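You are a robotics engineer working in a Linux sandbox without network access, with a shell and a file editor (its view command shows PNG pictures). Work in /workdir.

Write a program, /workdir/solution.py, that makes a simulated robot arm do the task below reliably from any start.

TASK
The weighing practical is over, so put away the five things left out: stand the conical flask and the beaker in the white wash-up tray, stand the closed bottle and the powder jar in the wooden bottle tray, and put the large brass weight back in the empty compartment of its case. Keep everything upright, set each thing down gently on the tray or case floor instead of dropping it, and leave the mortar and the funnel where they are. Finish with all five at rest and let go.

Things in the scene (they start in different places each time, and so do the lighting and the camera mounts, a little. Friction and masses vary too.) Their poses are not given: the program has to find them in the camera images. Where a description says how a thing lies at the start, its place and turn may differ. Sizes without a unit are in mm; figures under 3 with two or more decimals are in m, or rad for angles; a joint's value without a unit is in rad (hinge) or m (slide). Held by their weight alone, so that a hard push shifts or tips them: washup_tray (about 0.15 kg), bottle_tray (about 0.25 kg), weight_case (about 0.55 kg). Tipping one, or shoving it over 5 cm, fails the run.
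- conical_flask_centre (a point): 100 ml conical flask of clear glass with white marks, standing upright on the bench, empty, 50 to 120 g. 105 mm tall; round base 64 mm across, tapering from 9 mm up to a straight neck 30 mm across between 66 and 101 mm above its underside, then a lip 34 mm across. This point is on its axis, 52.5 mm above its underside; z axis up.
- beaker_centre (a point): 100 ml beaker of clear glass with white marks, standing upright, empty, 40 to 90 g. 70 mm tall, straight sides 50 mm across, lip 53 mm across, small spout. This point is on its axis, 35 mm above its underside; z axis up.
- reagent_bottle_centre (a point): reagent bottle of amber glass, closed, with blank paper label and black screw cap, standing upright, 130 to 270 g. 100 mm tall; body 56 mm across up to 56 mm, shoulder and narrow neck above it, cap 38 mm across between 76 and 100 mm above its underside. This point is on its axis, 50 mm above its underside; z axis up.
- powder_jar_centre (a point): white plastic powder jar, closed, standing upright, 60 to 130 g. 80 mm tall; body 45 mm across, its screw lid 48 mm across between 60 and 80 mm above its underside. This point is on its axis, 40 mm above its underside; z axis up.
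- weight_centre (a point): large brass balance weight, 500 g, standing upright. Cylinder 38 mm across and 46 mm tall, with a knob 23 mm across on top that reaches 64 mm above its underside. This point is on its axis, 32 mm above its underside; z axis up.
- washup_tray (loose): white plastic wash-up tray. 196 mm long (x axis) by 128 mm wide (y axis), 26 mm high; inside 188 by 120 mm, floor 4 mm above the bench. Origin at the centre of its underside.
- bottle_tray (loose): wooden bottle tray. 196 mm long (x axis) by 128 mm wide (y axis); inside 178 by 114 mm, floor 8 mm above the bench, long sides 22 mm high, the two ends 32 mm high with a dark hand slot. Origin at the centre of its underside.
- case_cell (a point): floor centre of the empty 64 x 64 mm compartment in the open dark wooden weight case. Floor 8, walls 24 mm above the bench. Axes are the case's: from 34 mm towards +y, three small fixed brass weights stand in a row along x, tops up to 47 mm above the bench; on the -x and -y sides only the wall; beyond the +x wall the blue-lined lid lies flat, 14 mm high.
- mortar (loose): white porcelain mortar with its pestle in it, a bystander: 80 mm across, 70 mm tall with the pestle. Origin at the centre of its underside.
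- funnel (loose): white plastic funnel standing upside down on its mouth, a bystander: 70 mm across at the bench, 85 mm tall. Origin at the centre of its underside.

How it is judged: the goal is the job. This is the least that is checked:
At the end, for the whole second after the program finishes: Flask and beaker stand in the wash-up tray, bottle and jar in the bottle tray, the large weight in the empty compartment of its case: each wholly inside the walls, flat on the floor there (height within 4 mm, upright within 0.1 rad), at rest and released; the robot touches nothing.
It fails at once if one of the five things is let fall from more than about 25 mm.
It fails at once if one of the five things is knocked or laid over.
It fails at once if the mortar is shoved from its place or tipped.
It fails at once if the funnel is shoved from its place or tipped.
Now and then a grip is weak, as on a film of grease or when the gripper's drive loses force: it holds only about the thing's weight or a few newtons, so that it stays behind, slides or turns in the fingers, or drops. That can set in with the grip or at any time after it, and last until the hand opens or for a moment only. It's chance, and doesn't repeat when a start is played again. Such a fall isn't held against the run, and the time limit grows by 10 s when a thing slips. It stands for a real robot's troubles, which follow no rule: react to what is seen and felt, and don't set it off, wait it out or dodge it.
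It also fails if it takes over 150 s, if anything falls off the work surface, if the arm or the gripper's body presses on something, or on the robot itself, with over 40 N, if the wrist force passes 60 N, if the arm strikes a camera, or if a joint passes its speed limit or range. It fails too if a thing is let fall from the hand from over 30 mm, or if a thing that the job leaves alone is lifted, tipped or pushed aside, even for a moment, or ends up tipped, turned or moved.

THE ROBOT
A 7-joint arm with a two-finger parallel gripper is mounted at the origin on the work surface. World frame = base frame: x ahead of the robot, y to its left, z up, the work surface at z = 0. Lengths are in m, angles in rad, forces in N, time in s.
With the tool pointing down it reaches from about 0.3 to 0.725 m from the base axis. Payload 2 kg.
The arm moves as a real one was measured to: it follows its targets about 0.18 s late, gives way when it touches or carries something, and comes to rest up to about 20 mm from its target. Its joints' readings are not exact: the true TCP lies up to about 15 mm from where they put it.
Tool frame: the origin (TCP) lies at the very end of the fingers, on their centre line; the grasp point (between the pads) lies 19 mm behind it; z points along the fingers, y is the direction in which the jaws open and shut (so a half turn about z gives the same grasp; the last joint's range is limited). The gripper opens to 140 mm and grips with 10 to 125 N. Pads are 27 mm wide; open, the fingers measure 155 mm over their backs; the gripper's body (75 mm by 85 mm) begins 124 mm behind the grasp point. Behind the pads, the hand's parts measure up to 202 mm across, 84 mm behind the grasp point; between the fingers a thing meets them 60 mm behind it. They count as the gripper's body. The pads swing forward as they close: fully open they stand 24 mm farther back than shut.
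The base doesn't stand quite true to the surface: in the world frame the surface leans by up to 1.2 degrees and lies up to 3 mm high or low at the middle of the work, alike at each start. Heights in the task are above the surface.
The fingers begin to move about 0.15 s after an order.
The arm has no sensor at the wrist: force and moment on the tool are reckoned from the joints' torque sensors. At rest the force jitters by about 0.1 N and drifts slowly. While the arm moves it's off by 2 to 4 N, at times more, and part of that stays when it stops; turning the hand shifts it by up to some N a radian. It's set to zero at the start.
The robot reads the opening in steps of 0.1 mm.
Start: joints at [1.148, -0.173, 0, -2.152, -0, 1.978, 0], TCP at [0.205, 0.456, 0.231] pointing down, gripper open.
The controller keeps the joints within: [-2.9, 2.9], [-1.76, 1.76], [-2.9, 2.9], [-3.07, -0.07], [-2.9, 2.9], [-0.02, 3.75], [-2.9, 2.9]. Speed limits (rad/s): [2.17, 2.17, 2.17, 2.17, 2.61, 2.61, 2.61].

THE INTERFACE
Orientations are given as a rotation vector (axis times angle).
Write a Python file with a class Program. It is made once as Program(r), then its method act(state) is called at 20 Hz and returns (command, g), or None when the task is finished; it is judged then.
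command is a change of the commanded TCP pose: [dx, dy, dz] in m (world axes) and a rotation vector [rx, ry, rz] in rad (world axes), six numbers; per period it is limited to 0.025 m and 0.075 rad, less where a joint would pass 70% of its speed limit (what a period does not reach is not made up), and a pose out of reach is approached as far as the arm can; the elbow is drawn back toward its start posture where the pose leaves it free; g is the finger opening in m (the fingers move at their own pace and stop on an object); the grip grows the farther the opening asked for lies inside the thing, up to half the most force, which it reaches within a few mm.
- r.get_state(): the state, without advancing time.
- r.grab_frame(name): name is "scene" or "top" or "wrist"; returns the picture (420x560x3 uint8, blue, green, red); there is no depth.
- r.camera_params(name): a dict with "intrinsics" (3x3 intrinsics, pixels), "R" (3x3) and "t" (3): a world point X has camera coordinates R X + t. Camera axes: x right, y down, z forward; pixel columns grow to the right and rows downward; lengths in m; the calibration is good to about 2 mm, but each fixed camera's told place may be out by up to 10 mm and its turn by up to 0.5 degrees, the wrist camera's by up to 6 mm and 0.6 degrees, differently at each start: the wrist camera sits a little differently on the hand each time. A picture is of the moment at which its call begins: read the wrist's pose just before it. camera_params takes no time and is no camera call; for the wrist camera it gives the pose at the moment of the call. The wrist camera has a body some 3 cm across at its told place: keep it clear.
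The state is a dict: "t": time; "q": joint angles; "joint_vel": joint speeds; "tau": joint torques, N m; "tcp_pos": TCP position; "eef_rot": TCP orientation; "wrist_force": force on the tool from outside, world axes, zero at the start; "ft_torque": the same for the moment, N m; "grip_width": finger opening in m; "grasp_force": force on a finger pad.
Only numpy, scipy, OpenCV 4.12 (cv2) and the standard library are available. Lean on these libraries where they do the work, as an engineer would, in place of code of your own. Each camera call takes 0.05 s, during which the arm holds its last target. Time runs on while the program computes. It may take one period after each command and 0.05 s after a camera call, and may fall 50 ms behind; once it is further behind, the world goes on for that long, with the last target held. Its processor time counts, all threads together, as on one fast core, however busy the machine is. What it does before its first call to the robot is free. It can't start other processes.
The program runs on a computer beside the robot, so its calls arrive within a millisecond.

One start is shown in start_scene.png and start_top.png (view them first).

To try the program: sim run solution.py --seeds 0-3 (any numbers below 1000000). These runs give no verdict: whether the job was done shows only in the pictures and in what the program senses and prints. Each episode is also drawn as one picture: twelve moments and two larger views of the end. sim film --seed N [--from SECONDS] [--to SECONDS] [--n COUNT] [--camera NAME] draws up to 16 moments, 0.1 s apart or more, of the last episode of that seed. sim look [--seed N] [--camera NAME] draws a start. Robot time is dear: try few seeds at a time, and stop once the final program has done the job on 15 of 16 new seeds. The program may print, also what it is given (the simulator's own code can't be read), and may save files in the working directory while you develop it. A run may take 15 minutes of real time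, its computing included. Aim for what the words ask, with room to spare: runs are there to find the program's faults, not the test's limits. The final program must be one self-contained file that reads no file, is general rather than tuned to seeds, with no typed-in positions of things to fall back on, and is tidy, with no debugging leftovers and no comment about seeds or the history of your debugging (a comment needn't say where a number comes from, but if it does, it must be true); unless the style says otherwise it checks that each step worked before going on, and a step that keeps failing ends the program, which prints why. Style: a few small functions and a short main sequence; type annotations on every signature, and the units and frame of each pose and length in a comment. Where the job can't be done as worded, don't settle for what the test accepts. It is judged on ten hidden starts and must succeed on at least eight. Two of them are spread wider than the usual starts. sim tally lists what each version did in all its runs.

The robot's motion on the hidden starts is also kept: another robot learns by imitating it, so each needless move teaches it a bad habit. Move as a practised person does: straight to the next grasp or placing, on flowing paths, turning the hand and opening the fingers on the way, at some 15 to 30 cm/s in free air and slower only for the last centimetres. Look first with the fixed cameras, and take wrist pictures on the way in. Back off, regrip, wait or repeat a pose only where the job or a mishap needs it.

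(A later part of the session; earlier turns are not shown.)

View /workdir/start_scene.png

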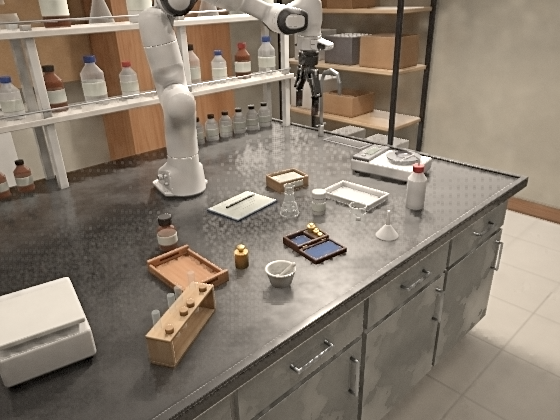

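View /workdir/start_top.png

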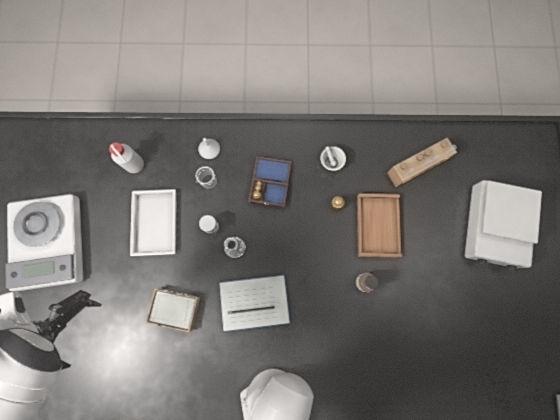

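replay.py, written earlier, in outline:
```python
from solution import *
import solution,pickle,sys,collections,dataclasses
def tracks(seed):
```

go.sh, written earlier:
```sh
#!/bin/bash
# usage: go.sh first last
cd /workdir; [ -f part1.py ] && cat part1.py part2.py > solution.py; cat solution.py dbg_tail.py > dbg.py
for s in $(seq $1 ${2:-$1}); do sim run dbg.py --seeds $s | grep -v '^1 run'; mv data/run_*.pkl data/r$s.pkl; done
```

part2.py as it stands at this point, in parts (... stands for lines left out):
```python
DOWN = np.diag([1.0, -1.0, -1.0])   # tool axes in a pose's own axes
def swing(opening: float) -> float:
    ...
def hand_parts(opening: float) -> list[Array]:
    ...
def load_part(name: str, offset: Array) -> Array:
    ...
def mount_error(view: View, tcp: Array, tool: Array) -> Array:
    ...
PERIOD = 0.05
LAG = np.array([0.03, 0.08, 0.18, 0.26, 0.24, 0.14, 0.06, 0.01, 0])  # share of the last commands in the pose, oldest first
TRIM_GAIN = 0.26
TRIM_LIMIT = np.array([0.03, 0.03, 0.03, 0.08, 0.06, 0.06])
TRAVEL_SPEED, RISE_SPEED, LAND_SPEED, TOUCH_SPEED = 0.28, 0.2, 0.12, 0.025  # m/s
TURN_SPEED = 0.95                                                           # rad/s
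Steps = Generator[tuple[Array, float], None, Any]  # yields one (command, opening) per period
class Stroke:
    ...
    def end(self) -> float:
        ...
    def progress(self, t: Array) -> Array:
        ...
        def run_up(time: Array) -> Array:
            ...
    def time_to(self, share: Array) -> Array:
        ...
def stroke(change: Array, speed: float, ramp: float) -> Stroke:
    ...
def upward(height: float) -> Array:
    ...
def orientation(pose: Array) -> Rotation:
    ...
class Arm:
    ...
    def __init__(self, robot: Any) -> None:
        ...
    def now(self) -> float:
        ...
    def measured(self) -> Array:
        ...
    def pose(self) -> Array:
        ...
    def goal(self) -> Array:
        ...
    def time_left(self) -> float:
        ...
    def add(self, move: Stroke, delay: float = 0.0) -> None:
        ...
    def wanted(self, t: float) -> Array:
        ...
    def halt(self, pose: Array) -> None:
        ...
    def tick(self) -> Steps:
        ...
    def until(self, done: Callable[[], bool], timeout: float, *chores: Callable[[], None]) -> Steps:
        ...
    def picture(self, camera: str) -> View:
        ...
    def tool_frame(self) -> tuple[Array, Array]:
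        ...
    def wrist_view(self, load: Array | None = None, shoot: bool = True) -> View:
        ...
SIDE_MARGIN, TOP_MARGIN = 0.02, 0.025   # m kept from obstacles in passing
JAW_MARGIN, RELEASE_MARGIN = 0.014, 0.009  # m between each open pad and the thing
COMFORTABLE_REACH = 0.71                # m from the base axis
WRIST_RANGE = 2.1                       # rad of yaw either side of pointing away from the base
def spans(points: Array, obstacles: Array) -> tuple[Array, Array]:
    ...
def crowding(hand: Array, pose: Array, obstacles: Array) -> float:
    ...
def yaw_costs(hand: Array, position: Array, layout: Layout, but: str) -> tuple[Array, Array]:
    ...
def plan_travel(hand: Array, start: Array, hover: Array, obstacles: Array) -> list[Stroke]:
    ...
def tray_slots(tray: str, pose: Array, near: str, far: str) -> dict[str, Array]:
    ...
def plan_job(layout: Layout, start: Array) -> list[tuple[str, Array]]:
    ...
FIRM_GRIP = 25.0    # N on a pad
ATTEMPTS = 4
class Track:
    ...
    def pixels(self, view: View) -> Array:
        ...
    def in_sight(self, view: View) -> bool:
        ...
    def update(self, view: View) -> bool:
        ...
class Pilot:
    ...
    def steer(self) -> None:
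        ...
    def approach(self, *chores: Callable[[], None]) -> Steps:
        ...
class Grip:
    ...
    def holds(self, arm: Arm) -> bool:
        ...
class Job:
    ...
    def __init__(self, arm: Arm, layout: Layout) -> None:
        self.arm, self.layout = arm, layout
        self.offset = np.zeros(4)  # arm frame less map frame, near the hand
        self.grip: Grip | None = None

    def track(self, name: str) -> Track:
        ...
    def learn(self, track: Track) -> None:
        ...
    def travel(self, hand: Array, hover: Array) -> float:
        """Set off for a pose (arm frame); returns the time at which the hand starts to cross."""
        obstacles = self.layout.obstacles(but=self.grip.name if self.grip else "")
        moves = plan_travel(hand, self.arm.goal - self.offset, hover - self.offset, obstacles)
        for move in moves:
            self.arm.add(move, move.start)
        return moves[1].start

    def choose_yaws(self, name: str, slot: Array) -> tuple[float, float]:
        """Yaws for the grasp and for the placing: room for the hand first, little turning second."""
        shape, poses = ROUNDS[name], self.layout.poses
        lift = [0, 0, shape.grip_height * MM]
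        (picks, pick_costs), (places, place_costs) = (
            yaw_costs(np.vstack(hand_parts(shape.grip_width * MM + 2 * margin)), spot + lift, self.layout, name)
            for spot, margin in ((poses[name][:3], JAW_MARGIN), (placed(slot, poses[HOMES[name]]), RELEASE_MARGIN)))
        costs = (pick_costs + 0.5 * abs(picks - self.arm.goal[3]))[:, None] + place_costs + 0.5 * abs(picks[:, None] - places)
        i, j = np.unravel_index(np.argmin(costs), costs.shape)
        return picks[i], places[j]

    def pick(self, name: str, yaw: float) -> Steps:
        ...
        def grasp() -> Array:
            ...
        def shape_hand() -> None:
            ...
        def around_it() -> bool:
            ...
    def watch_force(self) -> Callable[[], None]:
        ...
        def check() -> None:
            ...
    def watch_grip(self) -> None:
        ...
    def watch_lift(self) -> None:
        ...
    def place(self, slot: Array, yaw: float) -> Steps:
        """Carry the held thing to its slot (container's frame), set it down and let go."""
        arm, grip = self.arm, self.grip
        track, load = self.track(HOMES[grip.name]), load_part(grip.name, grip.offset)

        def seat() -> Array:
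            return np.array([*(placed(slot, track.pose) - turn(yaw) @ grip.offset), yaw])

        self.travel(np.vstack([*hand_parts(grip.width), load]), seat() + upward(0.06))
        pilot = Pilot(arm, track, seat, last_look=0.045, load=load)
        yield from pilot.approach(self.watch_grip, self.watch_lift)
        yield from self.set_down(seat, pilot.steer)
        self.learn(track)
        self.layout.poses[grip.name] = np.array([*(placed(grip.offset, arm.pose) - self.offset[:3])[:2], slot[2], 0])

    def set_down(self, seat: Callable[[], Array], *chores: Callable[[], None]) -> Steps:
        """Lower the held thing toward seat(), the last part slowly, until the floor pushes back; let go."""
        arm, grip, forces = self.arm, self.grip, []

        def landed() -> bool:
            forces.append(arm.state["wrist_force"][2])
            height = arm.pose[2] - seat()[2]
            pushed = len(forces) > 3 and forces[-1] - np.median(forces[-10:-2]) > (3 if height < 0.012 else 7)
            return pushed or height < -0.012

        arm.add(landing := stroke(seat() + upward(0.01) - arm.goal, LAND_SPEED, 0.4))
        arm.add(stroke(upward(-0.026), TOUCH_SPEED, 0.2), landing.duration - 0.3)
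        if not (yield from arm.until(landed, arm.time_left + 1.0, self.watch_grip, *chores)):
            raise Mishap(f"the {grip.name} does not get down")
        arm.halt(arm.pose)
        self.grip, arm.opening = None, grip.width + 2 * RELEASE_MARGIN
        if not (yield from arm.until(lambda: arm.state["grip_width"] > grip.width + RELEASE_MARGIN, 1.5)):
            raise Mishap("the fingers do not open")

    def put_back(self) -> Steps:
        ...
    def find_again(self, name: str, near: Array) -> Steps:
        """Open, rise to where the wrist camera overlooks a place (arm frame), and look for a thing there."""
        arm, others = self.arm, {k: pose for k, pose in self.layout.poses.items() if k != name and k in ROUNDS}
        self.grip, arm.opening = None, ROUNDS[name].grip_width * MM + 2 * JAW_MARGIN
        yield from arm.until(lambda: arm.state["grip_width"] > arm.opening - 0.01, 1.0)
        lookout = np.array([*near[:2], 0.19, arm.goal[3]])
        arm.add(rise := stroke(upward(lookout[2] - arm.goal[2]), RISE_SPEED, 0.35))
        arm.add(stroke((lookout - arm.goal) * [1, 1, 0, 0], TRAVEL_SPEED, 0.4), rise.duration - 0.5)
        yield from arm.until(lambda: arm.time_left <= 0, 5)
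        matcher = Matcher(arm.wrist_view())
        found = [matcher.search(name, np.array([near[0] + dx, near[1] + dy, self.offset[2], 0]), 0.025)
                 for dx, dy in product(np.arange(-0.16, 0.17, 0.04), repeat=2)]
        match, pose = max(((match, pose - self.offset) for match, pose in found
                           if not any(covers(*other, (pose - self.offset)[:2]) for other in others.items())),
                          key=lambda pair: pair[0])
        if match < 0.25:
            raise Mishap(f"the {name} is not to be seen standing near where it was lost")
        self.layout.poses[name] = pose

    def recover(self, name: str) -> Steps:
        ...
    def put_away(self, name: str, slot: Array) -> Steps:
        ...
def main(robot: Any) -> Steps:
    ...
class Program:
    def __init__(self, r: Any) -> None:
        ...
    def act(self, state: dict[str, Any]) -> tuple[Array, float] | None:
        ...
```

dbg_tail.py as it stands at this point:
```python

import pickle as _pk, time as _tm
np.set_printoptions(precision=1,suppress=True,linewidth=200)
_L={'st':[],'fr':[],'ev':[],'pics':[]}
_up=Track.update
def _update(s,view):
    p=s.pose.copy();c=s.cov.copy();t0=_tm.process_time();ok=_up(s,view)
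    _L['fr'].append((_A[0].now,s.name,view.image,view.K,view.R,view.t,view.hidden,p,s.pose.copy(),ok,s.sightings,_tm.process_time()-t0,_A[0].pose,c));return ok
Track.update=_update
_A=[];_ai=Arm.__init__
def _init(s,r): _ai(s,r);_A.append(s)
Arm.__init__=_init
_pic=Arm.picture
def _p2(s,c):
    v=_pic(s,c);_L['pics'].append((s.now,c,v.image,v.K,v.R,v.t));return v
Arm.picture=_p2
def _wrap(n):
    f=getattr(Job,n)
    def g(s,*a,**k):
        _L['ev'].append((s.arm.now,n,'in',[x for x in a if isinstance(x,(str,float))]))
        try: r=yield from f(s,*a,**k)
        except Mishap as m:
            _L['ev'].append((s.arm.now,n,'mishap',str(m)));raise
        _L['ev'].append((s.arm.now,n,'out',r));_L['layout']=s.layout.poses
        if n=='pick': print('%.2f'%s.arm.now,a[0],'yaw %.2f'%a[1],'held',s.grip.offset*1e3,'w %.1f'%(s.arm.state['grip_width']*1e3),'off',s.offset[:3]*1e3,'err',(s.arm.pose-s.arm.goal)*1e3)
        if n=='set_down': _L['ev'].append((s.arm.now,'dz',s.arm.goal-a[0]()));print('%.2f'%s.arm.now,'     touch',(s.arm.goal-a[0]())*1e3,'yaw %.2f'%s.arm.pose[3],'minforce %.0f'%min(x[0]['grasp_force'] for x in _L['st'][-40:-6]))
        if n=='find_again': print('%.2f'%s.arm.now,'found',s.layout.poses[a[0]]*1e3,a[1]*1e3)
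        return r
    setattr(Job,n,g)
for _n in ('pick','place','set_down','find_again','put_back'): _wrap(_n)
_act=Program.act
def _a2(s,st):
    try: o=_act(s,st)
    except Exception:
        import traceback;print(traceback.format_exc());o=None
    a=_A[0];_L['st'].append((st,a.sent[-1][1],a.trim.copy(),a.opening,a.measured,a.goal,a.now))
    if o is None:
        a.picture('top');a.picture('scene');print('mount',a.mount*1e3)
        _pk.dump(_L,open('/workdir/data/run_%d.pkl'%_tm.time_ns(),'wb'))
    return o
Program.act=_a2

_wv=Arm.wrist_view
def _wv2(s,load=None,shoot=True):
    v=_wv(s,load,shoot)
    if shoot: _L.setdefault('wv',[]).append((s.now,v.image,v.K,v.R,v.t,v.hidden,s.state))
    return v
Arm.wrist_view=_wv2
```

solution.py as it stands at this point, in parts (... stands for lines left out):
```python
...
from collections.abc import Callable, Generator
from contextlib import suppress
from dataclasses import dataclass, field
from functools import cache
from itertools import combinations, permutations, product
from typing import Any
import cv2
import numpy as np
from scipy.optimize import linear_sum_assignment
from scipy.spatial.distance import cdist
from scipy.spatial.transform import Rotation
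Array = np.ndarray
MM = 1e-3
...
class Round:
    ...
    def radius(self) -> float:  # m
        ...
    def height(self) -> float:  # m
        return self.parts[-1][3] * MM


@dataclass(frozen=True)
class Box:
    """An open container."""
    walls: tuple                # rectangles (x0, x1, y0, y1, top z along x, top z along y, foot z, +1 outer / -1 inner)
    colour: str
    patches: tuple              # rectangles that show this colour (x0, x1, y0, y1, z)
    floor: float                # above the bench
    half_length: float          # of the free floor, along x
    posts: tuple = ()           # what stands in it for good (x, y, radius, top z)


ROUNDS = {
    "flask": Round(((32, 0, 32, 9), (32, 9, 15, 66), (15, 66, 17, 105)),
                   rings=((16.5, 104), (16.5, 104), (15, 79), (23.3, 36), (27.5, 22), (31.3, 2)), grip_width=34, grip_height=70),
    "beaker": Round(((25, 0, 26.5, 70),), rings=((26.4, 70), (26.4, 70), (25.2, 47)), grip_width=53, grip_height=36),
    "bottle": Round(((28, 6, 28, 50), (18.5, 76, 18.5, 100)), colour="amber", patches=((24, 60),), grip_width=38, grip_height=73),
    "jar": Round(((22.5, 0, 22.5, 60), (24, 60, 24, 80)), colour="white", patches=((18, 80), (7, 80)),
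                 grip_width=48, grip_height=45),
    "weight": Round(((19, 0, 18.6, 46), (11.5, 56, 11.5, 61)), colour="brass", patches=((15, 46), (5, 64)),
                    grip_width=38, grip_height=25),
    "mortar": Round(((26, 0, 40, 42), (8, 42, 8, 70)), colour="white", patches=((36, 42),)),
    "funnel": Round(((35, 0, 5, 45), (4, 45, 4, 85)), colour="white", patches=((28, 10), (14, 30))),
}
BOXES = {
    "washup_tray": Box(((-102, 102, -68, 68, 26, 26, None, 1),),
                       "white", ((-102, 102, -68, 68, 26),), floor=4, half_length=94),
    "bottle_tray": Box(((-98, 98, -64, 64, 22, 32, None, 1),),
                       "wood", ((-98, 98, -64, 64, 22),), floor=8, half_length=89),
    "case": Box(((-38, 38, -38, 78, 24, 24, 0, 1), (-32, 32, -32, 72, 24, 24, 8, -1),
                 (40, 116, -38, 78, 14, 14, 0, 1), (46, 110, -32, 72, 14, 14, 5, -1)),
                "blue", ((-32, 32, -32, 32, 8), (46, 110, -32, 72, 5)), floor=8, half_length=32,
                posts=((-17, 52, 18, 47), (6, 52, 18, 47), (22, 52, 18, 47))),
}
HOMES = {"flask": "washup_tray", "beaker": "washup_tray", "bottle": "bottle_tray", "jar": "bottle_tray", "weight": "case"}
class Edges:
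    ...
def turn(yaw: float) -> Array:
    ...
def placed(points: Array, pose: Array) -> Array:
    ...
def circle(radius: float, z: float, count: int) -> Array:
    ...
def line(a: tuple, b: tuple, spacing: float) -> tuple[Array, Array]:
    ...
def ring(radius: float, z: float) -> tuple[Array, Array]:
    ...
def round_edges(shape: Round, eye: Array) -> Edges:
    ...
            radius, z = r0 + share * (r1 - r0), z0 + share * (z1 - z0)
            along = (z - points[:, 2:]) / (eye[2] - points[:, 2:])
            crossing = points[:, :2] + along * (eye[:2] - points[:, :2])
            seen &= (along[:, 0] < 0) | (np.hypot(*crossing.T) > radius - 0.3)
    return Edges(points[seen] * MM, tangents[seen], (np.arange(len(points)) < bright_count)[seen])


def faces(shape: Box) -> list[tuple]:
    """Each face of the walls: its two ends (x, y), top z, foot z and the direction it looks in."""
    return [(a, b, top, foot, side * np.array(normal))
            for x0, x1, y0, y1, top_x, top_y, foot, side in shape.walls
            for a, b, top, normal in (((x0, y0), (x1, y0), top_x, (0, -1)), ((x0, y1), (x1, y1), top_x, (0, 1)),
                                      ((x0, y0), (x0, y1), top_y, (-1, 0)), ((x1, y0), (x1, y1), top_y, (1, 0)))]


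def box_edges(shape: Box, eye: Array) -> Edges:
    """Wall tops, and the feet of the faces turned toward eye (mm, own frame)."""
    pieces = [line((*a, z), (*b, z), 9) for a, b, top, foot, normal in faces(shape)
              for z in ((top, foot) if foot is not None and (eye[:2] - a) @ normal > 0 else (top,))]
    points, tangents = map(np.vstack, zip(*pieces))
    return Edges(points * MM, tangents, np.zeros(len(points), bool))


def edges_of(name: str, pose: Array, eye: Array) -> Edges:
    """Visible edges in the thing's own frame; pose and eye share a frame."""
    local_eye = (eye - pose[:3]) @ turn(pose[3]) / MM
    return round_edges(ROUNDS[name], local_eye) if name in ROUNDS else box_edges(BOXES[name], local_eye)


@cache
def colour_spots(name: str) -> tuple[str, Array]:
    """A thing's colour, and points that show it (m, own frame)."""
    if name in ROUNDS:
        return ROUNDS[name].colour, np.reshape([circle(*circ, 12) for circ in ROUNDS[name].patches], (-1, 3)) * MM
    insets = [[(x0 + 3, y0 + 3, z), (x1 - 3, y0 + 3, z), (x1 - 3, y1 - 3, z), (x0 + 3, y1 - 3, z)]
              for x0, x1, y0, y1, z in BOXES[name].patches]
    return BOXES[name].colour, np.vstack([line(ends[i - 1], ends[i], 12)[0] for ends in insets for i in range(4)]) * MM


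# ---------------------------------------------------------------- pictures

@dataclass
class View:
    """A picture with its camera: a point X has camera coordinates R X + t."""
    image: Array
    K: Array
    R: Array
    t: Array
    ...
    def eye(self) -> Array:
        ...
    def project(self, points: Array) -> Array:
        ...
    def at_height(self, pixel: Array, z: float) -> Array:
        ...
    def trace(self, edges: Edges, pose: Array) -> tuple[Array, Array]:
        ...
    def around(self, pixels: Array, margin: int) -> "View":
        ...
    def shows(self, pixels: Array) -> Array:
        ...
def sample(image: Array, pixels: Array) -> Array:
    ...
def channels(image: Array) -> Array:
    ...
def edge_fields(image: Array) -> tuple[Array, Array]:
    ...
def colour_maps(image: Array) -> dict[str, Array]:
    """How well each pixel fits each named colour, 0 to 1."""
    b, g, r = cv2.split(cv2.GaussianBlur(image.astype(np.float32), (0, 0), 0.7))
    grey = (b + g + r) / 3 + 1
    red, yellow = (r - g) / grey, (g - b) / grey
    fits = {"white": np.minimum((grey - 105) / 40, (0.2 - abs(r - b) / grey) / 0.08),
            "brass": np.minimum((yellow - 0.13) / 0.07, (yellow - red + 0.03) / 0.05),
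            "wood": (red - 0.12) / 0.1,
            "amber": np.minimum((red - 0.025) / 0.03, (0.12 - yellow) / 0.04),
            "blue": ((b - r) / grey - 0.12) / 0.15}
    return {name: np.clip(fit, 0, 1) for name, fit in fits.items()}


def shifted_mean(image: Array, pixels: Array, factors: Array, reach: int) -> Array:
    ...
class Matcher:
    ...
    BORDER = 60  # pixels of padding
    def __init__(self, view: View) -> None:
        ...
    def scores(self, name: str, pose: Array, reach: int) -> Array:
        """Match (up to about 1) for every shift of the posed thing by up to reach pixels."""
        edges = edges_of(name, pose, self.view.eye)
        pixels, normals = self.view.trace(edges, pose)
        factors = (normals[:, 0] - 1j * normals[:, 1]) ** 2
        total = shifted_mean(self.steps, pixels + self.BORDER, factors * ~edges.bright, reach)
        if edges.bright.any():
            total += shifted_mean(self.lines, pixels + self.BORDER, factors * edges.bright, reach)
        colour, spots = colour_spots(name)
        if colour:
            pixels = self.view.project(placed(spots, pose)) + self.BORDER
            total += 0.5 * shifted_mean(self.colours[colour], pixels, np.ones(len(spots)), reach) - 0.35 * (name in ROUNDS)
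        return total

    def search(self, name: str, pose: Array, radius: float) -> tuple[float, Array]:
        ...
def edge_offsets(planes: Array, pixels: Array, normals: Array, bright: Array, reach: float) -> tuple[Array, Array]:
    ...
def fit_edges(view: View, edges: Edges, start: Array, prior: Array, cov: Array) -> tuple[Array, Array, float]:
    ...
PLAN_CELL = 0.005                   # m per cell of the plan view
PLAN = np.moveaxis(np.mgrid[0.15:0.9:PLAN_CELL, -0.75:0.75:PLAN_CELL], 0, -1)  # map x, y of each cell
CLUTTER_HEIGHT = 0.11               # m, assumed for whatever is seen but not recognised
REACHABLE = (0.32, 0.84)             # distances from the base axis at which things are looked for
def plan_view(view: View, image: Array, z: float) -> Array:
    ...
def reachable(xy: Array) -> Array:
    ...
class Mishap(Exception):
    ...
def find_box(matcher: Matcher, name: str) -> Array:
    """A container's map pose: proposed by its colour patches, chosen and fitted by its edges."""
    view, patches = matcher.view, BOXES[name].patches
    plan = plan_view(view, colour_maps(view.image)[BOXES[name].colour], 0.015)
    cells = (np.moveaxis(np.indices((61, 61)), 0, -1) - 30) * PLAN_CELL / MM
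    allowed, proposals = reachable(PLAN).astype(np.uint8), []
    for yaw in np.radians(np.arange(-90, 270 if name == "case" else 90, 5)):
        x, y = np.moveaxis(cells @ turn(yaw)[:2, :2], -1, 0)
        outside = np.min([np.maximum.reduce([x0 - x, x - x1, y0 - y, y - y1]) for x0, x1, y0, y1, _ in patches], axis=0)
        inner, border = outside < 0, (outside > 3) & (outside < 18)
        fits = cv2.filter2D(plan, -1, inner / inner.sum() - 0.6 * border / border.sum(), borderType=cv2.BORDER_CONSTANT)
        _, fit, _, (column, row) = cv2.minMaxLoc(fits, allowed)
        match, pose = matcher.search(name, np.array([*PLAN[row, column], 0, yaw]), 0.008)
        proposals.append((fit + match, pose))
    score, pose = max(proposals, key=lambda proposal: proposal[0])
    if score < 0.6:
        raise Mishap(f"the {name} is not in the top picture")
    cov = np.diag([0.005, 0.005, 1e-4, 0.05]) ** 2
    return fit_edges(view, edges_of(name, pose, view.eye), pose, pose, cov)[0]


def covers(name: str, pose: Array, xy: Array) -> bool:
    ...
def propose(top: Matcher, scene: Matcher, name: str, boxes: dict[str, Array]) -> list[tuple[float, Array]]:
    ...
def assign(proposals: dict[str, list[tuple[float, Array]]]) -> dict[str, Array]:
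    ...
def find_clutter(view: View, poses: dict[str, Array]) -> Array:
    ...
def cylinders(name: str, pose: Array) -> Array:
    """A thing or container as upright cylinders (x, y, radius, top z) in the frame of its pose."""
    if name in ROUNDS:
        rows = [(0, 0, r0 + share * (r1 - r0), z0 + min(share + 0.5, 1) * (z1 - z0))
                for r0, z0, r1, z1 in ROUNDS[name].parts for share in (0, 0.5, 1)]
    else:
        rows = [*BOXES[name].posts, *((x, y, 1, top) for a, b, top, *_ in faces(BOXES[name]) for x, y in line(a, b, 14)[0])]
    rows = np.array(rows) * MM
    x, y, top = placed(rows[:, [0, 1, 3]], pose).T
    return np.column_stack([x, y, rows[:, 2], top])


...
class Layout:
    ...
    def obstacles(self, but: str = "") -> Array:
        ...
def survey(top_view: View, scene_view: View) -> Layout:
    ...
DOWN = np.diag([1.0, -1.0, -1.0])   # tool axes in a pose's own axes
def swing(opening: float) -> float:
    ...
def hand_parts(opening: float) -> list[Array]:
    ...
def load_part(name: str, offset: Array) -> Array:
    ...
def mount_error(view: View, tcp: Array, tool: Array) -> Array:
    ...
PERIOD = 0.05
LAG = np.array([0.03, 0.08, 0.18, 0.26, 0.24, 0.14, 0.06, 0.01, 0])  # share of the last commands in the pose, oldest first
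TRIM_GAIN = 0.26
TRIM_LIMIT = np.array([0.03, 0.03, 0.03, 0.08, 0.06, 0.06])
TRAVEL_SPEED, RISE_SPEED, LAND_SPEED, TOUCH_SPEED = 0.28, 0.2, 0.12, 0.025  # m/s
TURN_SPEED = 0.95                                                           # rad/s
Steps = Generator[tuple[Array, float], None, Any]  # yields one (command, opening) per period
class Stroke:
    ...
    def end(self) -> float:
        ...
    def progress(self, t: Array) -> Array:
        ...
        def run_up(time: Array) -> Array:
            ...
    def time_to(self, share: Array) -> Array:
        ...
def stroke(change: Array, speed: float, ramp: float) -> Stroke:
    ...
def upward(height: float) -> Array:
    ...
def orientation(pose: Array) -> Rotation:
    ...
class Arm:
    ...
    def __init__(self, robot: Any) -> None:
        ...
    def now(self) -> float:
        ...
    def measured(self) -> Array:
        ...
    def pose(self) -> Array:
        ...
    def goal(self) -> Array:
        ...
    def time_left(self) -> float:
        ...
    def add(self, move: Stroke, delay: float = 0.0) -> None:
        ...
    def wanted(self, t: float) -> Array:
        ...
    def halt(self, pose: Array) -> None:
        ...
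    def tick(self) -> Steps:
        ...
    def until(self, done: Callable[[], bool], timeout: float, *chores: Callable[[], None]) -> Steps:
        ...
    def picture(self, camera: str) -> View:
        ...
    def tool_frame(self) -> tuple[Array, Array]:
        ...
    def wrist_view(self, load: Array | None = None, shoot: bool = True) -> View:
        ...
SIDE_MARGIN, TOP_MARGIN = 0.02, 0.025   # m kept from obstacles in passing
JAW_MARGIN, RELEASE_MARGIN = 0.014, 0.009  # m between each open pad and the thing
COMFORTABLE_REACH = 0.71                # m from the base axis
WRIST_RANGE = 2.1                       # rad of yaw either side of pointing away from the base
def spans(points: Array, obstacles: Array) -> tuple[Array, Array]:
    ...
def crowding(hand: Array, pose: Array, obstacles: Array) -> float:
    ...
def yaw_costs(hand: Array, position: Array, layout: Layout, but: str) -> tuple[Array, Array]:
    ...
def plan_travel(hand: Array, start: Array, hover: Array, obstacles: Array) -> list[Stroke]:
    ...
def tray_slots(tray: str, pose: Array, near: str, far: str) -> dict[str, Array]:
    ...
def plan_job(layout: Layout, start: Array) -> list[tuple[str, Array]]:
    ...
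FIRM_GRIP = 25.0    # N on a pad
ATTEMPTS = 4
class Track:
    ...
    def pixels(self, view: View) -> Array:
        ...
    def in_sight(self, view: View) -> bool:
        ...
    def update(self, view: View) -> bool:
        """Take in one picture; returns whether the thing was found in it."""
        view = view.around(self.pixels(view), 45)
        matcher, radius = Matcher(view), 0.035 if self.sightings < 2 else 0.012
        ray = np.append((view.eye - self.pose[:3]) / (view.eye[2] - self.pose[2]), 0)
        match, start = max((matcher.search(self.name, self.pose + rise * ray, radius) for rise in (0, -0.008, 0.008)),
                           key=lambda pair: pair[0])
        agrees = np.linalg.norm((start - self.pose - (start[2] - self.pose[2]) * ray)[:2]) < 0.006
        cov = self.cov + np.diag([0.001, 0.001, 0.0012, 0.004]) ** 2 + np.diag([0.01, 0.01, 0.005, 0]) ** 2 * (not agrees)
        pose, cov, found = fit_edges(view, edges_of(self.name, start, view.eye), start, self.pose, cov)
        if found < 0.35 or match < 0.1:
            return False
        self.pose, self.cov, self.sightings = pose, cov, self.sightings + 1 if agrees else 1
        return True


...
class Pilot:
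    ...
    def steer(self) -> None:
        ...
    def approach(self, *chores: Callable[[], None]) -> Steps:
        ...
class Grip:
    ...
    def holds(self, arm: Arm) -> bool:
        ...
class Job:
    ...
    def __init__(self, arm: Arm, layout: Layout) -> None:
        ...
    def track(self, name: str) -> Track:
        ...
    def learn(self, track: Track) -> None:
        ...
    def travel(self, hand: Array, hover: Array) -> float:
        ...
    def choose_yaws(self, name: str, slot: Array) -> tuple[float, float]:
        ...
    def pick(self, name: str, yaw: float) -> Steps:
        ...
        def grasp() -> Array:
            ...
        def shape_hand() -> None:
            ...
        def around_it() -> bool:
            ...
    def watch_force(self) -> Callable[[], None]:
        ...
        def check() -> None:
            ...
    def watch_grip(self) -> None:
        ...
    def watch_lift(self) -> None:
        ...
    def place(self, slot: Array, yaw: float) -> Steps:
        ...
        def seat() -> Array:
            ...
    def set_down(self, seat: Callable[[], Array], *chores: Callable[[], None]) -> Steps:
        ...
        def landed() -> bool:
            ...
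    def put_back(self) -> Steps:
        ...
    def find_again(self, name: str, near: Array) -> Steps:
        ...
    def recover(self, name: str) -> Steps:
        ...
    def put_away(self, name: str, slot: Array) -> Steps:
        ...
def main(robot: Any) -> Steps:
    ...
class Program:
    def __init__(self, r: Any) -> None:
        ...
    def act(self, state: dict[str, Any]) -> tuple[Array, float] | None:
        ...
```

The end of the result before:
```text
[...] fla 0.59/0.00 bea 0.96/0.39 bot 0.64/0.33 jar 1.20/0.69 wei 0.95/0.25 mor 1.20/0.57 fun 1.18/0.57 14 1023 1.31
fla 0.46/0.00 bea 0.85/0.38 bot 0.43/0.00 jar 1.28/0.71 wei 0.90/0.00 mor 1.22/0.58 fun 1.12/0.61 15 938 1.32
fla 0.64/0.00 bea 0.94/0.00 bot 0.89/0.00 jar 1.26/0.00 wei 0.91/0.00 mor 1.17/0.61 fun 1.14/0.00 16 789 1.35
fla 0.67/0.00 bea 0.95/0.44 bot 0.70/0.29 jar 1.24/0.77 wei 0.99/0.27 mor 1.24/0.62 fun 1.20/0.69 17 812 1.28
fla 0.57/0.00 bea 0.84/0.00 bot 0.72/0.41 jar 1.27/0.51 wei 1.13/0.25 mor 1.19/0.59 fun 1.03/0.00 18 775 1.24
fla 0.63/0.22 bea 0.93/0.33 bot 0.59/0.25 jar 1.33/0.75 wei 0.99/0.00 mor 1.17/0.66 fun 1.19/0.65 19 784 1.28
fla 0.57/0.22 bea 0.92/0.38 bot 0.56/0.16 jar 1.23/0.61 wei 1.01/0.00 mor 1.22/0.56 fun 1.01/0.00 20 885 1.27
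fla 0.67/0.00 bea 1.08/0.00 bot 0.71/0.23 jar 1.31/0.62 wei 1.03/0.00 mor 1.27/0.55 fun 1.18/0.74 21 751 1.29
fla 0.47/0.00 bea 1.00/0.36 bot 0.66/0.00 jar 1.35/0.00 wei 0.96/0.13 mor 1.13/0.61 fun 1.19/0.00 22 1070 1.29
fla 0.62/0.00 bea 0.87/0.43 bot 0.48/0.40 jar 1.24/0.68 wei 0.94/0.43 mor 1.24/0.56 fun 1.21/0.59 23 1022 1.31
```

```bash
cd /workdir; python3 - <<'E'
s=open('part2.py').read()
s=s.replace('''        match, start = max((matcher.search(self.name, self.pose + rise * ray, radius) for rise in (0, -0.008, 0.008)),
                           key=lambda pair: pair[0])
''','''        twists = (0, -0.03, 0.03) if self.name in BOXES else (0,)
        match, start = max((matcher.search(self.name, self.pose + rise * ray + [0, 0, 0, twist], radius)
                            for rise, twist in product((0, -0.009, 0.009), twists)), key=lambda pair: pair[0])
''').replace("np.diag([0.01, 0.01, 0.005, 0]) ** 2","np.diag([0.01, 0.01, 0.005, 0.02]) ** 2")
open('part2.py','w').write(s)
E
cat part1.py part2.py > solution.py
cat > robust.py <<'E'
from replay import *
import time
from multiprocessing import Pool
def one(s):
    g=np.random.default_rng(s);L,T=tracks(s);o=[]
    for tr in T:
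        n=tr[0][1];R=[];t0=time.process_time()
        for _ in range(5):
            k=Track(n,tr[-1][8]+g.uniform(-1,1,4)*[.018,.018,.011,.045]);[k.update(View(*f[2:7])) for f in tr];R.append([*(k.pose-tr[-1][8])*1e3,k.sightings])
        R=np.array(R);sp=np.ptp(R[:,:3],axis=0)
        if sp[:2].max()>2.5 or sp[2]>4 or R[:,4].min()<2 or abs(R[:,:3].mean(0)).max()>4: o.append(f'{s} {tr[0][0]:.1f} {n} spread {sp} mean {R[:,:3].mean(0)} sight {R[:,4]}/{len(tr)} {(time.process_time()-t0)/5/len(tr)*1e3:.0f}ms')
    return o
if __name__=='__main__':
    for o in Pool(4).map(one,[int(a) for a in sys.argv[1:]]): print(*o,sep='\n') if o else 0
E
export OMP_NUM_THREADS=1; python3 robust.py 0 1 2; python3 replay.py 0 1 2 | grep -E 'bottle_'
```

```text
0 31.1 bottle_tray spread [ 4.5  1.3 17.3] mean [ 2.   0.3 -6.2] sight [1. 6. 1. 6. 5.]/6 10ms
1 21.9 bottle spread [0.4 0.7 6.7] mean [ 0.3 -1.  -1.2] sight [5. 5. 5. 5. 5.]/5 7ms
1 25.7 bottle_tray spread [ 2.7  0.5 16.2] mean [  2.3   0.3 -12.5] sight [6. 6. 6. 6. 6.]/6 9ms
1 32.0 bottle_tray spread [ 0.2  2.7 17.1] mean [-1.   0.7 -6.6] sight [5. 5. 5. 1. 1.]/5 9ms
2 6.6 washup_tray spread [0. 0. 0.] mean [ -3.6  -5.9 -15.6] sight [5. 7. 7. 7. 5.]/7 11ms
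2 22.0 bottle_tray spread [0.1 0.1 0.3] mean [ -3.    4.8 -16.3] sight [4. 5. 5. 4. 4.]/5 10ms
2 33.1 bottle spread [1.  1.  6.1] mean [ 0.6 -0.7  0.8] sight [6. 6. 6. 6. 6.]/6 7ms
2 37.6 bottle_tray spread [ 0.7  4.9 21.8] mean [ -1.3  -5.1 -11.1] sight [4. 6. 4. 4. 4.]/6 8ms
0 5.2 bottle_tray [518.5 373.6   9.7  47. ] 4 4 4 [3.9 1.3 0.1 0.1] z [9.6 9.3 9.7 9.6]
0 31.1 bottle_tray [520.6 374.2   8.5  45.8] 5 6 6 [4.2 8.3 1.3 1.5 1.7 1.2] z [13.2  6.2  6.1  7.8  8.6  8.8]
1 25.7 bottle_tray [497.9 441.9  -6.7 204.9] 6 6 6 [16.4  4.6  2.2  3.   3.5  1.3] z [-11.8   8.1  -7.6  -7.4  -7.5]
1 32.0 bottle_tray [492.8 440.2   9.6 212.2] 5 5 5 [8.3 1.4 1.7 1.8 0.9] z [ 8.4  9.9 10.3 11.  10.1]
2 22.0 bottle_tray [ 387.9  448.4   -5.8 -221.9] 5 5 5 [20.6  1.2  2.6  3.3  2.5] z [-6.6 -5.4 -5.3 -5.6 -7.6]
2 37.6 bottle_tray [ 391.2  445.1   -8.4 -224.9] 6 6 6 [21.1  1.7  1.9  2.4  2.3  1.8] z [-14.8 -25.6  -9.  -11.9  -9.8]
jar scale +1.0% rms 0.7 | bottle_tray scale -0.0% rms 2.6 | beaker scale -0.6% rms 0.7 | washup_tray scale +1.5% rms 1.7 | flask scale +0.5% rms 0.9 | weight scale +8.9% rms 0.2 | case scale +0.2% rms 0.5 | bottle scale +0.7% rms 1.8 | 
z bias {'beaker': 4.1, 'bottle': 1.3, 'bottle_tray': -2.4, 'case': -1.7, 'flask': -2.7, 'jar': -0.4, 'washup_tray': 1.1, 'weight': 0.7} rms 2.9 mean z 3.5
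```

```bash
cd /workdir; python3 - <<'E'
s=open('part1.py').read()
a=s.index("@cache\ndef colour_spots");b=s.index("\n\n# ---------------------------------------------------------------- pictures")
s=s[:a]+'''@cache
def colour_spots(name: str) -> tuple[str, Array, Array]:
    """A thing's colour, points to test for it (m, own frame), and +1 where it should show, -1 where not."""
    if name in ROUNDS:
        points = np.reshape([circle(*circ, 12) for circ in ROUNDS[name].patches], (-1, 3))
        return ROUNDS[name].colour, points * MM, np.ones(len(points))
    borders = Box(tuple((x0, x1, y0, y1, z, z, None, 1) for x0, x1, y0, y1, z in BOXES[name].patches), "", (), 0, 0)
    spots = [(*(xy - 3.5 * sign * normal), z, sign) for a, b, z, _, normal in faces(borders)
             for xy in line(a, b, 12)[0] for sign in (1, -1)]
    return BOXES[name].colour, np.array(spots)[:, :3] * MM, 3 * np.array(spots)[:, 3]
'''+s[b:]
s=s.replace('''    borders = Box(tuple((x0, x1, y0, y1, z, z, None, 1) for x0, x1, y0, y1, z in BOXES[name].patches), "", (), 0, 0)
''','').replace("in faces(borders)","in faces(BOXES[name].patches)").replace("def faces(shape: Box)","def faces(walls: tuple)").replace("foot, side in shape.walls\n            for a","foot, side in walls\n            for a").replace("in faces(shape)","in faces(shape.walls)").replace("in faces(BOXES[name]) ","in faces(BOXES[name].walls) ")
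s=s.replace("((-102, 102, -68, 68, 26),)","((-102, 102, -68, 68, 26, 26, None, 1),)").replace("((-98, 98, -64, 64, 22),)","((-98, 98, -64, 64, 22, 32, None, 1),)").replace("((-32, 32, -32, 32, 8), (46, 110, -32, 72, 5))","((-32, 32, -32, 32, 8, 8, None, 1), (46, 110, -32, 72, 5, 5, None, 1))")
s=s.replace("for x0, x1, y0, y1, _ in patches","for x0, x1, y0, y1, *_ in patches")
s=s.replace("colour, spots = colour_spots","colour, spots, signs = colour_spots").replace("pixels, np.ones(len(spots)), reach)","pixels, signs, reach)")
s=s.replace('"wood": (red - 0.12) / 0.1,','"wood": np.minimum((red - 0.12) / 0.1, (r - g - 10) / 16),')
open('part1.py','w').write(s)
E
cat part1.py part2.py > solution.py;export OMP_NUM_THREADS=1; python3 robust.py 0 1 2; python3 replay.py 0 1 2 | grep -E 'bottle_|case'
```

```text
1 21.9 bottle spread [0.4 0.7 6.7] mean [ 0.3 -1.  -1.2] sight [5. 5. 5. 5. 5.]/5 8ms
2 6.6 washup_tray spread [0.  0.  0.1] mean [ -3.6  -5.9 -15.6] sight [5. 5. 7. 5. 5.]/7 16ms
2 22.0 bottle_tray spread [0.1 0.1 0.2] mean [2.  6.7 0.8] sight [5. 5. 5. 5. 5.]/5 12ms
2 33.1 bottle spread [1.  1.  6.1] mean [ 0.6 -0.7  0.8] sight [6. 6. 6. 6. 6.]/6 8ms
2 37.6 bottle_tray spread [ 4.8  1.7 20.4] mean [ 2.3 -1.9 -7.3] sight [3. 6. 6. 3. 3.]/6 10ms
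0 5.2 bottle_tray [518.4 373.8   9.5  49.6] 4 4 4 [1.9 1.1 0.6 0. ] z [10.2  9.5  9.9  9.4]
0 25.2 case [ 670.5 -137.7    4.8   81.3] 4 4 4 [3.3 0.6 0.6 0.5] z [2.8 4.9 5.2 5. ]
0 31.1 bottle_tray [520.6 374.2   8.5  46.2] 6 6 6 [9.4 1.1 1.4 1.6 1.6 1.2] z [13.4  6.2  6.1  7.9  8.6  9. ]
1 18.8 case [ 500.3 -327.1    3.6  110.7] 4 4 4 [11.1  0.3  0.3  0.2] z [3.6 3.4 3.5 3.8]
1 25.7 bottle_tray [495.1 441.5   9.2 204.4] 6 6 6 [16.4  1.1  2.   2.4  1.7  0.7] z [17.6  8.1  8.7  9.2  9.1]
1 32.0 bottle_tray [492.8 440.1   9.8 212.2] 5 5 5 [8.2 1.4 1.7 1.8 0.9] z [ 8.4  9.8 10.5 10.9 10.1]
2 14.3 case [620.7  -2.5   8.6 149.8] 4 4 4 [3.4 0.5 0.3 0.2] z [9.1 8.9 9.2 8.6]
2 22.0 bottle_tray [ 392.9  450.3   11.4 -223.7] 5 5 5 [20.7  1.   1.9  1.6  1. ] z [14.9 13.3 10.9 11.7 10.1]
2 37.6 bottle_tray [ 393.5  450.4    7.6 -206.4] 6 6 6 [17.5  2.8  2.2  1.4  1.5  2.9] z [12.7 13.6 14.6 11.5 10.5]
jar scale +1.0% rms 0.7 | bottle_tray scale +0.9% rms 1.7 | beaker scale -0.6% rms 0.7 | washup_tray scale +1.4% rms 1.6 | flask scale +0.5% rms 0.9 | weight scale +8.9% rms 0.2 | case scale +1.4% rms 0.4 | bottle scale +0.7% rms 1.8 | 
z bias {'beaker': 0.9, 'bottle': 0.0, 'bottle_tray': -0.1, 'case': 2.3, 'flask': -1.7, 'jar': 0.3, 'washup_tray': -0.2, 'weight': -1.7} rms 0.9 mean z 5.6
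```

```bash
cd /workdir; python3 - <<'E'
s=open('part2.py').read()
s=s.replace("product((0, -0.009, 0.009), twists)","product((0, -step, step), twists)").replace("        twists = (0, -0.03, 0.03) if self.name in BOXES else (0,)\n","        step, twists = np.sqrt(self.cov[2, 2]) + 0.002, (0, -0.03, 0.03) if self.name in BOXES else (0,)\n")
a=s.index("        self.offset = np.zeros(4)  # arm");b=s.index("    def choose_yaws")
s=s[:a]+'''        self.fixes = [(arm.pose[:2], np.zeros(4))]  # (x, y; arm frame less map frame there)
        self.grip: Grip | None = None

    def offset(self, near: Array) -> Array:
        """Arm frame less map frame near a place, from the closest things measured in both."""
        places, offsets = map(np.array, zip(*self.fixes[1:] or self.fixes))
        return np.average(offsets, axis=0, weights=1 / (np.hypot(*(places - near[:2]).T) + 0.02) ** 2)

    def track(self, name: str) -> Track:
        pose = self.layout.poses[name]
        doubt = 0.003 + 0.012 * min((np.hypot(*(xy - pose[:2])) for xy, _ in self.fixes[1:]), default=0.6)
        return Track(name, pose + self.offset(pose), np.diag([0.005 + doubt, 0.005 + doubt, doubt, 0.03]) ** 2)

    def learn(self, track: Track) -> None:
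        pose = self.layout.poses[track.name]
        pose[3] = track.pose[3]
        self.fixes.append((pose[:2], track.pose - pose))

    def travel(self, hand: Array, hover: Array) -> float:
        """Set off for a pose (arm frame); returns the time at which the hand starts to cross."""
        obstacles = self.layout.obstacles(but=self.grip.name if self.grip else "")
        start, shift = self.arm.goal, self.offset(self.arm.goal)
        obstacles[:, [0, 1, 3]] += [self.offset(xy)[:3] for xy in obstacles]
        moves = plan_travel(hand, start, hover, obstacles)
        for move in moves:
            self.arm.add(move, move.start)
        return moves[1].start

'''+s[b:]
s=s.replace('''        """Arm frame less map frame near a place, from the closest things measured in both."""
        places, offsets = map(np.array, zip(*self.fixes[1:] or self.fixes))
        return np.average(offsets, axis=0, weights=1 / (np.hypot(*(places - near[:2]).T) + 0.02) ** 2)
''','''        """Arm frame less map frame at a place or at each of several, from the closest things measured in both."""
        places, offsets = map(np.array, zip(*self.fixes or [(np.zeros(2), np.zeros(4))]))
        weights = 1 / (np.linalg.norm(near[..., None, :2] - places, axis=-1) + 0.02) ** 2
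        return weights @ offsets / weights.sum(axis=-1, keepdims=True)
''').replace("self.fixes = [(arm.pose[:2], np.zeros(4))]  #","self.fixes: list[tuple[Array, Array]] = []  #").replace("self.fixes[1:]","self.fixes")
s=s.replace("        start, shift = self.arm.goal, self.offset(self.arm.goal)\n","").replace("[self.offset(xy)[:3] for xy in obstacles]","self.offset(obstacles)[:, :3]").replace("plan_travel(hand, start, hover, obstacles)\n        for","plan_travel(hand, self.arm.goal, hover, obstacles)\n        for")
s=s.replace("self.offset[:3])[:2]","self.offset(arm.pose)[:3])[:2]")
s=s.replace("        matcher = Matcher(arm.wrist_view())\n","        matcher, offset = Matcher(arm.wrist_view()), self.offset(near)\n").replace("self.offset[2]","offset[2]").replace("pose - self.offset)","pose - offset)")
s=s.replace("height < -0.012","height < -0.015").replace("upward(-0.026)","upward(-0.03)")
open('part2.py','w').write(s)
s=open('dbg_tail.py').read()
s=s.replace("s.offset[:3]","s.fixes[-1][1][:3]")
open('dbg_tail.py','w').write(s)
E
./go.sh 3 10 | grep -v -E 'printed|mount'
```

```text
seed 3: ran (37.69 s, 1.14 s of it while the program computed)
  peaks (forces smoothed over 0.04 s; joint_speed as a share of its limit): {'wrist_N': 7.65, 'joint_speed': 0.56}
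    3.86 weight yaw 0.36 held [ -1.   -0.  -27.3] w 34.1 off [ 6.8  3.9 10.6] err [ 0.9  0.4  3.2 -9.8]
    8.81      touch [ 2.1  0.1  2.9 -1.8] yaw -1.22 minforce 64
    11.56 beaker yaw -0.49 held [  1.6   0.  -36. ] w 48.6 off [ 4.2 -3.8 -0.3] err [-1.8  0.1  2.4  1.8]
    14.91      touch [ 0.9 -2.6 -1.2  0.3] yaw -0.06 minforce 60
    17.71 flask yaw -0.05 held [  0.7  -0.  -70.6] w 29.2 off [ 5.  -2.7  5.1] err [-0.7  0.5  1.3  0.4]
    21.21      touch [-0.  -1.   2.   0.4] yaw -0.06 minforce 61
    24.41 bottle yaw -0.11 held [ -2.2   0.  -74.4] w 34.8 off [ 2.1 -8.1  3.8] err [ 2.1 -0.5  2.4 -0.4]
    28.81      touch [ 2.9 -0.9  2.   2.5] yaw -0.05 minforce 62
    32.26 jar yaw 0.05 held [  1.    0.  -44.9] w 45.5 off [ 4.9 -0.1  7.7] err [-1.  -1.1  1.7  0.3]
    35.41      touch [ 1.5 -0.3  1.2 -0.5] yaw 0.04 minforce 62
seed 3 drawn, picture: /workdir/pics/film_30_3.png
seed 4: ran (38.21 s, 1.11 s of it while the program computed)
  peaks (forces smoothed over 0.04 s; joint_speed as a share of its limit): {'wrist_N': 7.1, 'joint_speed': 0.32}
    4.25 beaker yaw 0.41 held [ -2.    0.  -35.6] w 48.6 off [16.4 -3.7  3.2] err [2.  0.5 2.  0.7]
    8.30      touch [ 1.3  0.1 -6.   0.6] yaw 0.07 minforce 61
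    11.30 bottle yaw 0.10 held [ -1.2   0.  -74.2] w 35.1 off [ 16.2 -14.1   0. ] err [ 1.3 -1.   2.2  1. ]
    15.45      touch [ 3.5 -2.  -1.3  0.9] yaw 0.07 minforce 62
    18.95 flask yaw 0.04 held [ -2.1   0.  -71.3] w 29.4 off [19.  -5.7 -1.2] err [ 2.1 -0.1  2.   0.2]
    22.95      touch [ 4.  -0.5 -7.6  0.2] yaw 0.02 minforce 61
    26.10 weight yaw 0.05 held [ -1.8   0.  -26.7] w 34.4 off [ 20.4 -19.5   1.9] err [ 1.9 -1.2  2.7  0.7]
    29.40      touch [-3.1 -0.6  2.5  3. ] yaw 1.09 minforce 63
    32.05 jar yaw 0.37 held [  0.5  -0.  -44.6] w 45.7 off [14.5 -9.7  1.4] err [-0.9  1.   1.4  0. ]
    35.95      touch [ 1.8 -1.3 -1.7  0.5] yaw 0.32 minforce 62
seed 4 drawn, picture: /workdir/pics/film_31_4.png
seed 5: ran (37.28 s, 1.07 s of it while the program computed)
  peaks (forces smoothed over 0.04 s; joint_speed as a share of its limit): {'wrist_N': 14.09, 'joint_speed': 0.62}
    4.78 flask yaw 1.03 held [ -0.8   0.  -70.7] w 28.9 off [10.2 -7.7  6.6] err [ 1.6 -0.1  1.4 -0. ]
    8.82      touch [ 3.   0.   0.1 -0.3] yaw 0.94 minforce 61
    12.32 beaker yaw 0.27 held [  0.2   0.  -35.5] w 48.9 off [  7.9 -11.1   2.9] err [-0.  -0.6  1.8  0.7]
    15.88      touch [ 0.6 -0.  -8.8  0.5] yaw 0.21 minforce 62
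    19.12 weight yaw 0.30 held [ -0.5  -0.  -25.6] w 34.2 off [  3.2 -12.5   5.1] err [0.2 1.1 1.6 1. ]
    23.02      touch [ 2.  -0.  11.   4.7] yaw 1.29 minforce 64
    26.02 jar yaw 0.18 held [ -2.1   0.  -45.7] w 45.5 off [ 5.9 -8.8  7. ] err [ 2.2 -0.5  2.5 -0.2]
    28.88      touch [ 3.7  1.4 -2.3  1.1] yaw 0.01 minforce 62
    31.38 bottle yaw -0.05 held [  1.8   0.  -73.7] w 35.0 off [ 8.5 -8.8  3.6] err [-1.9 -0.8  1.7  0.5]
    35.08      touch [-0.1  0.6 -1.7  0.9] yaw -0.16 minforce 63
seed 5 drawn, picture: /workdir/pics/film_32_5.png
seed 6: ran (35.7 s, 1.15 s of it while the program computed)
  peaks (forces smoothed over 0.04 s; joint_speed as a share of its limit): {'wrist_N': 7.21, 'joint_speed': 0.48}
    3.92 flask yaw 1.03 held [ -0.6   0.  -71.8] w 29.1 off [16.3  0.2  7.7] err [1.1 0.  2.5 2.2]
    7.38      touch [ 1.   2.8 -3.2  4.6] yaw 1.03 minforce 57
    10.93 beaker yaw -0.12 held [  0.4   0.  -36.3] w 48.3 off [10.3 -6.3  5.2] err [-0.5 -0.8  2.6  0.2]
    13.68      touch [ 0.6 -1.1 -1.1 -0.8] yaw -0.01 minforce 62
    16.32 weight yaw -0.15 held [  1.1   0.  -25.8] w 34.4 off [12.3 -4.6  6. ] err [-1.2 -0.9  1.7 -5.1]
    20.23      touch [ 1.7  0.9 -2.3 -5.7] yaw -1.17 minforce 63
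    22.98 jar yaw -0.42 held [  1.    0.  -44.9] w 45.4 off [ 6.3 -7.8  5.8] err [-1.1 -0.   1.7  3.9]
    27.27      touch [ 4.9 -2.6  0.7  0.9] yaw -0.35 minforce 62
    30.32 bottle yaw -0.26 held [  0.7  -0.  -74.1] w 34.9 off [16.  -4.7  8. ] err [-0.5  0.9  2.1  0.2]
    33.42      touch [ 2.7 -0.4 -2.2 -0.9] yaw -0.25 minforce 63
seed 6 drawn, picture: /workdir/pics/film_33_6.png
seed 7: ran (42.28 s, 1.07 s of it while the program computed)
  peaks (forces smoothed over 0.04 s; joint_speed as a share of its limit): {'wrist_N': 7.36, 'joint_speed': 0.47}
    4.97 weight yaw 1.11 held [ -0.8  -0.  -25.7] w 34.6 off [10.4 -3.8  7.3] err [0.2 0.8 1.7 0.4]
    8.93      touch [ 0.   0.  -3.1  0.2] yaw 1.13 minforce 63
    11.97 bottle yaw 1.04 held [  2.7   0.  -73.1] w 35.0 off [11.  -4.2  6.7] err [-0.3 -2.9  1.1  5.5]
    16.18      touch [ 0.8 -0.1 -2.9  0.4] yaw 0.98 minforce 62
    19.07 flask yaw 0.93 held [  0.9  -0.  -71. ] w 29.1 off [ 1.8 -7.8  5.5] err [-1.1 -0.3  1.7  2.6]
    22.52      touch [ 1.5 -0.8  1.   0.5] yaw 0.93 minforce 61
    25.98 beaker yaw -0.35 held [  2.5  -0.  -35.2] w 48.7 off [11.7 -4.   5.6] err [-2.   2.   1.5 -1. ]
    26.2 s: the grip on the beaker went weak
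    28.73      touch [ -0.1   0.  -16.2  -1.5] yaw -0.35 minforce 13
    31.12 beaker yaw -0.35 held [ -0.2   0.  -35.6] w 48.2 off [ 9.6 -2.6  6. ] err [ 0.2 -0.1  2.  -3.8]
    34.48      touch [ 1.2  0.7  0.9 -0.2] yaw -0.11 minforce 62
    37.08 jar yaw -0.02 held [  1.6  -0.  -45.9] w 45.5 off [ 0.7 -8.3  4.5] err [-1.6  0.8  2.7 -0.7]
    40.08      touch [-0.   1.5 -1.5  1.3] yaw -0.11 minforce 62
seed 7 drawn, picture: /workdir/pics/film_34_7.png
seed 8: ran (35.75 s, 1.05 s of it while the program computed)
  peaks (forces smoothed over 0.04 s; joint_speed as a share of its limit): {'wrist_N': 7.39, 'joint_speed': 0.45}
    4.75 flask yaw 1.06 held [  0.    0.  -71.7] w 29.2 off [ 8.3 -1.5  5. ] err [ 1.  -0.6  2.4  0.6]
    7.55      touch [ 0.6  1.3 -2.9  0.4] yaw 1.06 minforce 61
    10.50 beaker yaw 0.40 held [ -3.5  -0.  -34.8] w 48.2 off [ 4.7 -4.8  4.1] err [ 3.1  1.6  1.1 -2.3]
    13.05      touch [-3.2 -0.6  1.4 -0.2] yaw 0.32 minforce 62
    15.90 bottle yaw 0.25 held [ -2.8  -0.  -73.9] w 35.2 off [ 9.8 -0.3  3.3] err [2.6 1.4 1.9 0.4]
    19.10      touch [ 2.3 -0.2 -5.6 -0.5] yaw 0.30 minforce 62
    22.10 weight yaw 0.37 held [  1.8  -0.  -25.4] w 34.5 off [8.8 2.9 6. ] err [-1.7 -0.6  1.3 -0.7]
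    26.25      touch [ 3.9  2.  -1.8 -2. ] yaw 1.14 minforce 63
    29.25 jar yaw 0.40 held [  1.5   0.  -45. ] w 45.5 off [ 3.3 -1.8  2.8] err [-1.  -1.4  1.9  2.6]
    33.55      touch [ 0.8 -0.1 -0.8 -0.6] yaw 0.39 minforce 62
seed 8 drawn, picture: /workdir/pics/film_35_8.png
seed 9: ran (38.3 s, 1.1 s of it while the program computed)
  peaks (forces smoothed over 0.04 s; joint_speed as a share of its limit): {'wrist_N': 8.36, 'joint_speed': 0.54}
    3.95 flask yaw 0.87 held [ -0.5   0.  -71.7] w 28.9 off [-1.1 -9.   7.6] err [ 1.2 -0.4  2.4  2.2]
    8.40      touch [ 5.   0.9 -1.2 -2.6] yaw 0.86 minforce 61
    12.00 bottle yaw 0.81 held [ -0.9   0.  -74.1] w 34.8 off [ -4.7 -16.8   5.9] err [1.2 0.1 2.1 0.9]
    15.10      touch [ 0.5 -1.1  4.7 -1.3] yaw 0.82 minforce 62
    18.05 beaker yaw 0.35 held [  1.2  -0.  -34.7] w 49.0 off [-4.2 -9.   4.3] err [-1.4  0.4  1.1 -1.1]
    21.85      touch [ 3.8  2.4 -3.3 -1.2] yaw 0.22 minforce 61
    24.75 weight yaw 0.22 held [  1.9  -0.  -25.4] w 34.6 off [ -6.8 -14.2   1.6] err [-2.  -0.   1.3  0.8]
    29.55      touch [ 1.4 -1.4 -4.1  7.7] yaw 1.46 minforce 64
    32.75 jar yaw 0.32 held [ -1.9   0.  -45.7] w 45.5 off [ -7.1 -12.6   8.3] err [ 1.9  0.3  2.5 -0.1]
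    36.10      touch [ 0.1  2.8 -0.6 -2.5] yaw -0.12 minforce 62
seed 9 drawn, picture: /workdir/pics/film_36_9.png
seed 10: ran (37.02 s, 1.02 s of it while the program computed)
  peaks (forces smoothed over 0.04 s; joint_speed as a share of its limit): {'wrist_N': 7.05, 'joint_speed': 0.49}
    4.42 bottle yaw 1.07 held [ -0.6   0.  -74.6] w 34.9 off [11.9 -5.   5.4] err [ 1.6 -0.1  2.6  1.1]
    7.92      touch [ 0.5  0.7 -6.4  0.5] yaw 1.00 minforce 58
    11.77 jar yaw 0.45 held [ -1.1   0.  -46.6] w 45.6 off [  4.8 -10.4   1.6] err [ 1.1  0.4  3.4 -0.2]
    14.62      touch [-1.6 -0.3 -2.4  0.9] yaw 0.36 minforce 62
    17.57 beaker yaw 0.29 held [  0.4  -0.  -35.1] w 48.9 off [ 8.2 -8.5  0.3] err [-0.5  0.4  1.4  1. ]
    21.87      touch [ 3.3 -2.3 -5.7  2.7] yaw 0.31 minforce 26
    25.27 weight yaw 0.32 held [  1.3  -0.  -25.6] w 34.5 off [10.1 -7.   6.7] err [-1.3 -0.2  1.6 -0.7]
    28.67      touch [-0.2  1.4 -0.9 -0.6] yaw 1.31 minforce 63
    31.72 flask yaw 0.67 held [ -1.1   0.  -71.6] w 29.5 off [ 9.9 -8.6  5.3] err [ 1.8 -0.6  2.3 -0.4]
    34.82      touch [-0.2 -0.9 -0.3 -0.3] yaw 0.64 minforce 56
seed 10 drawn, picture: /workdir/pics/film_37_10.png
```

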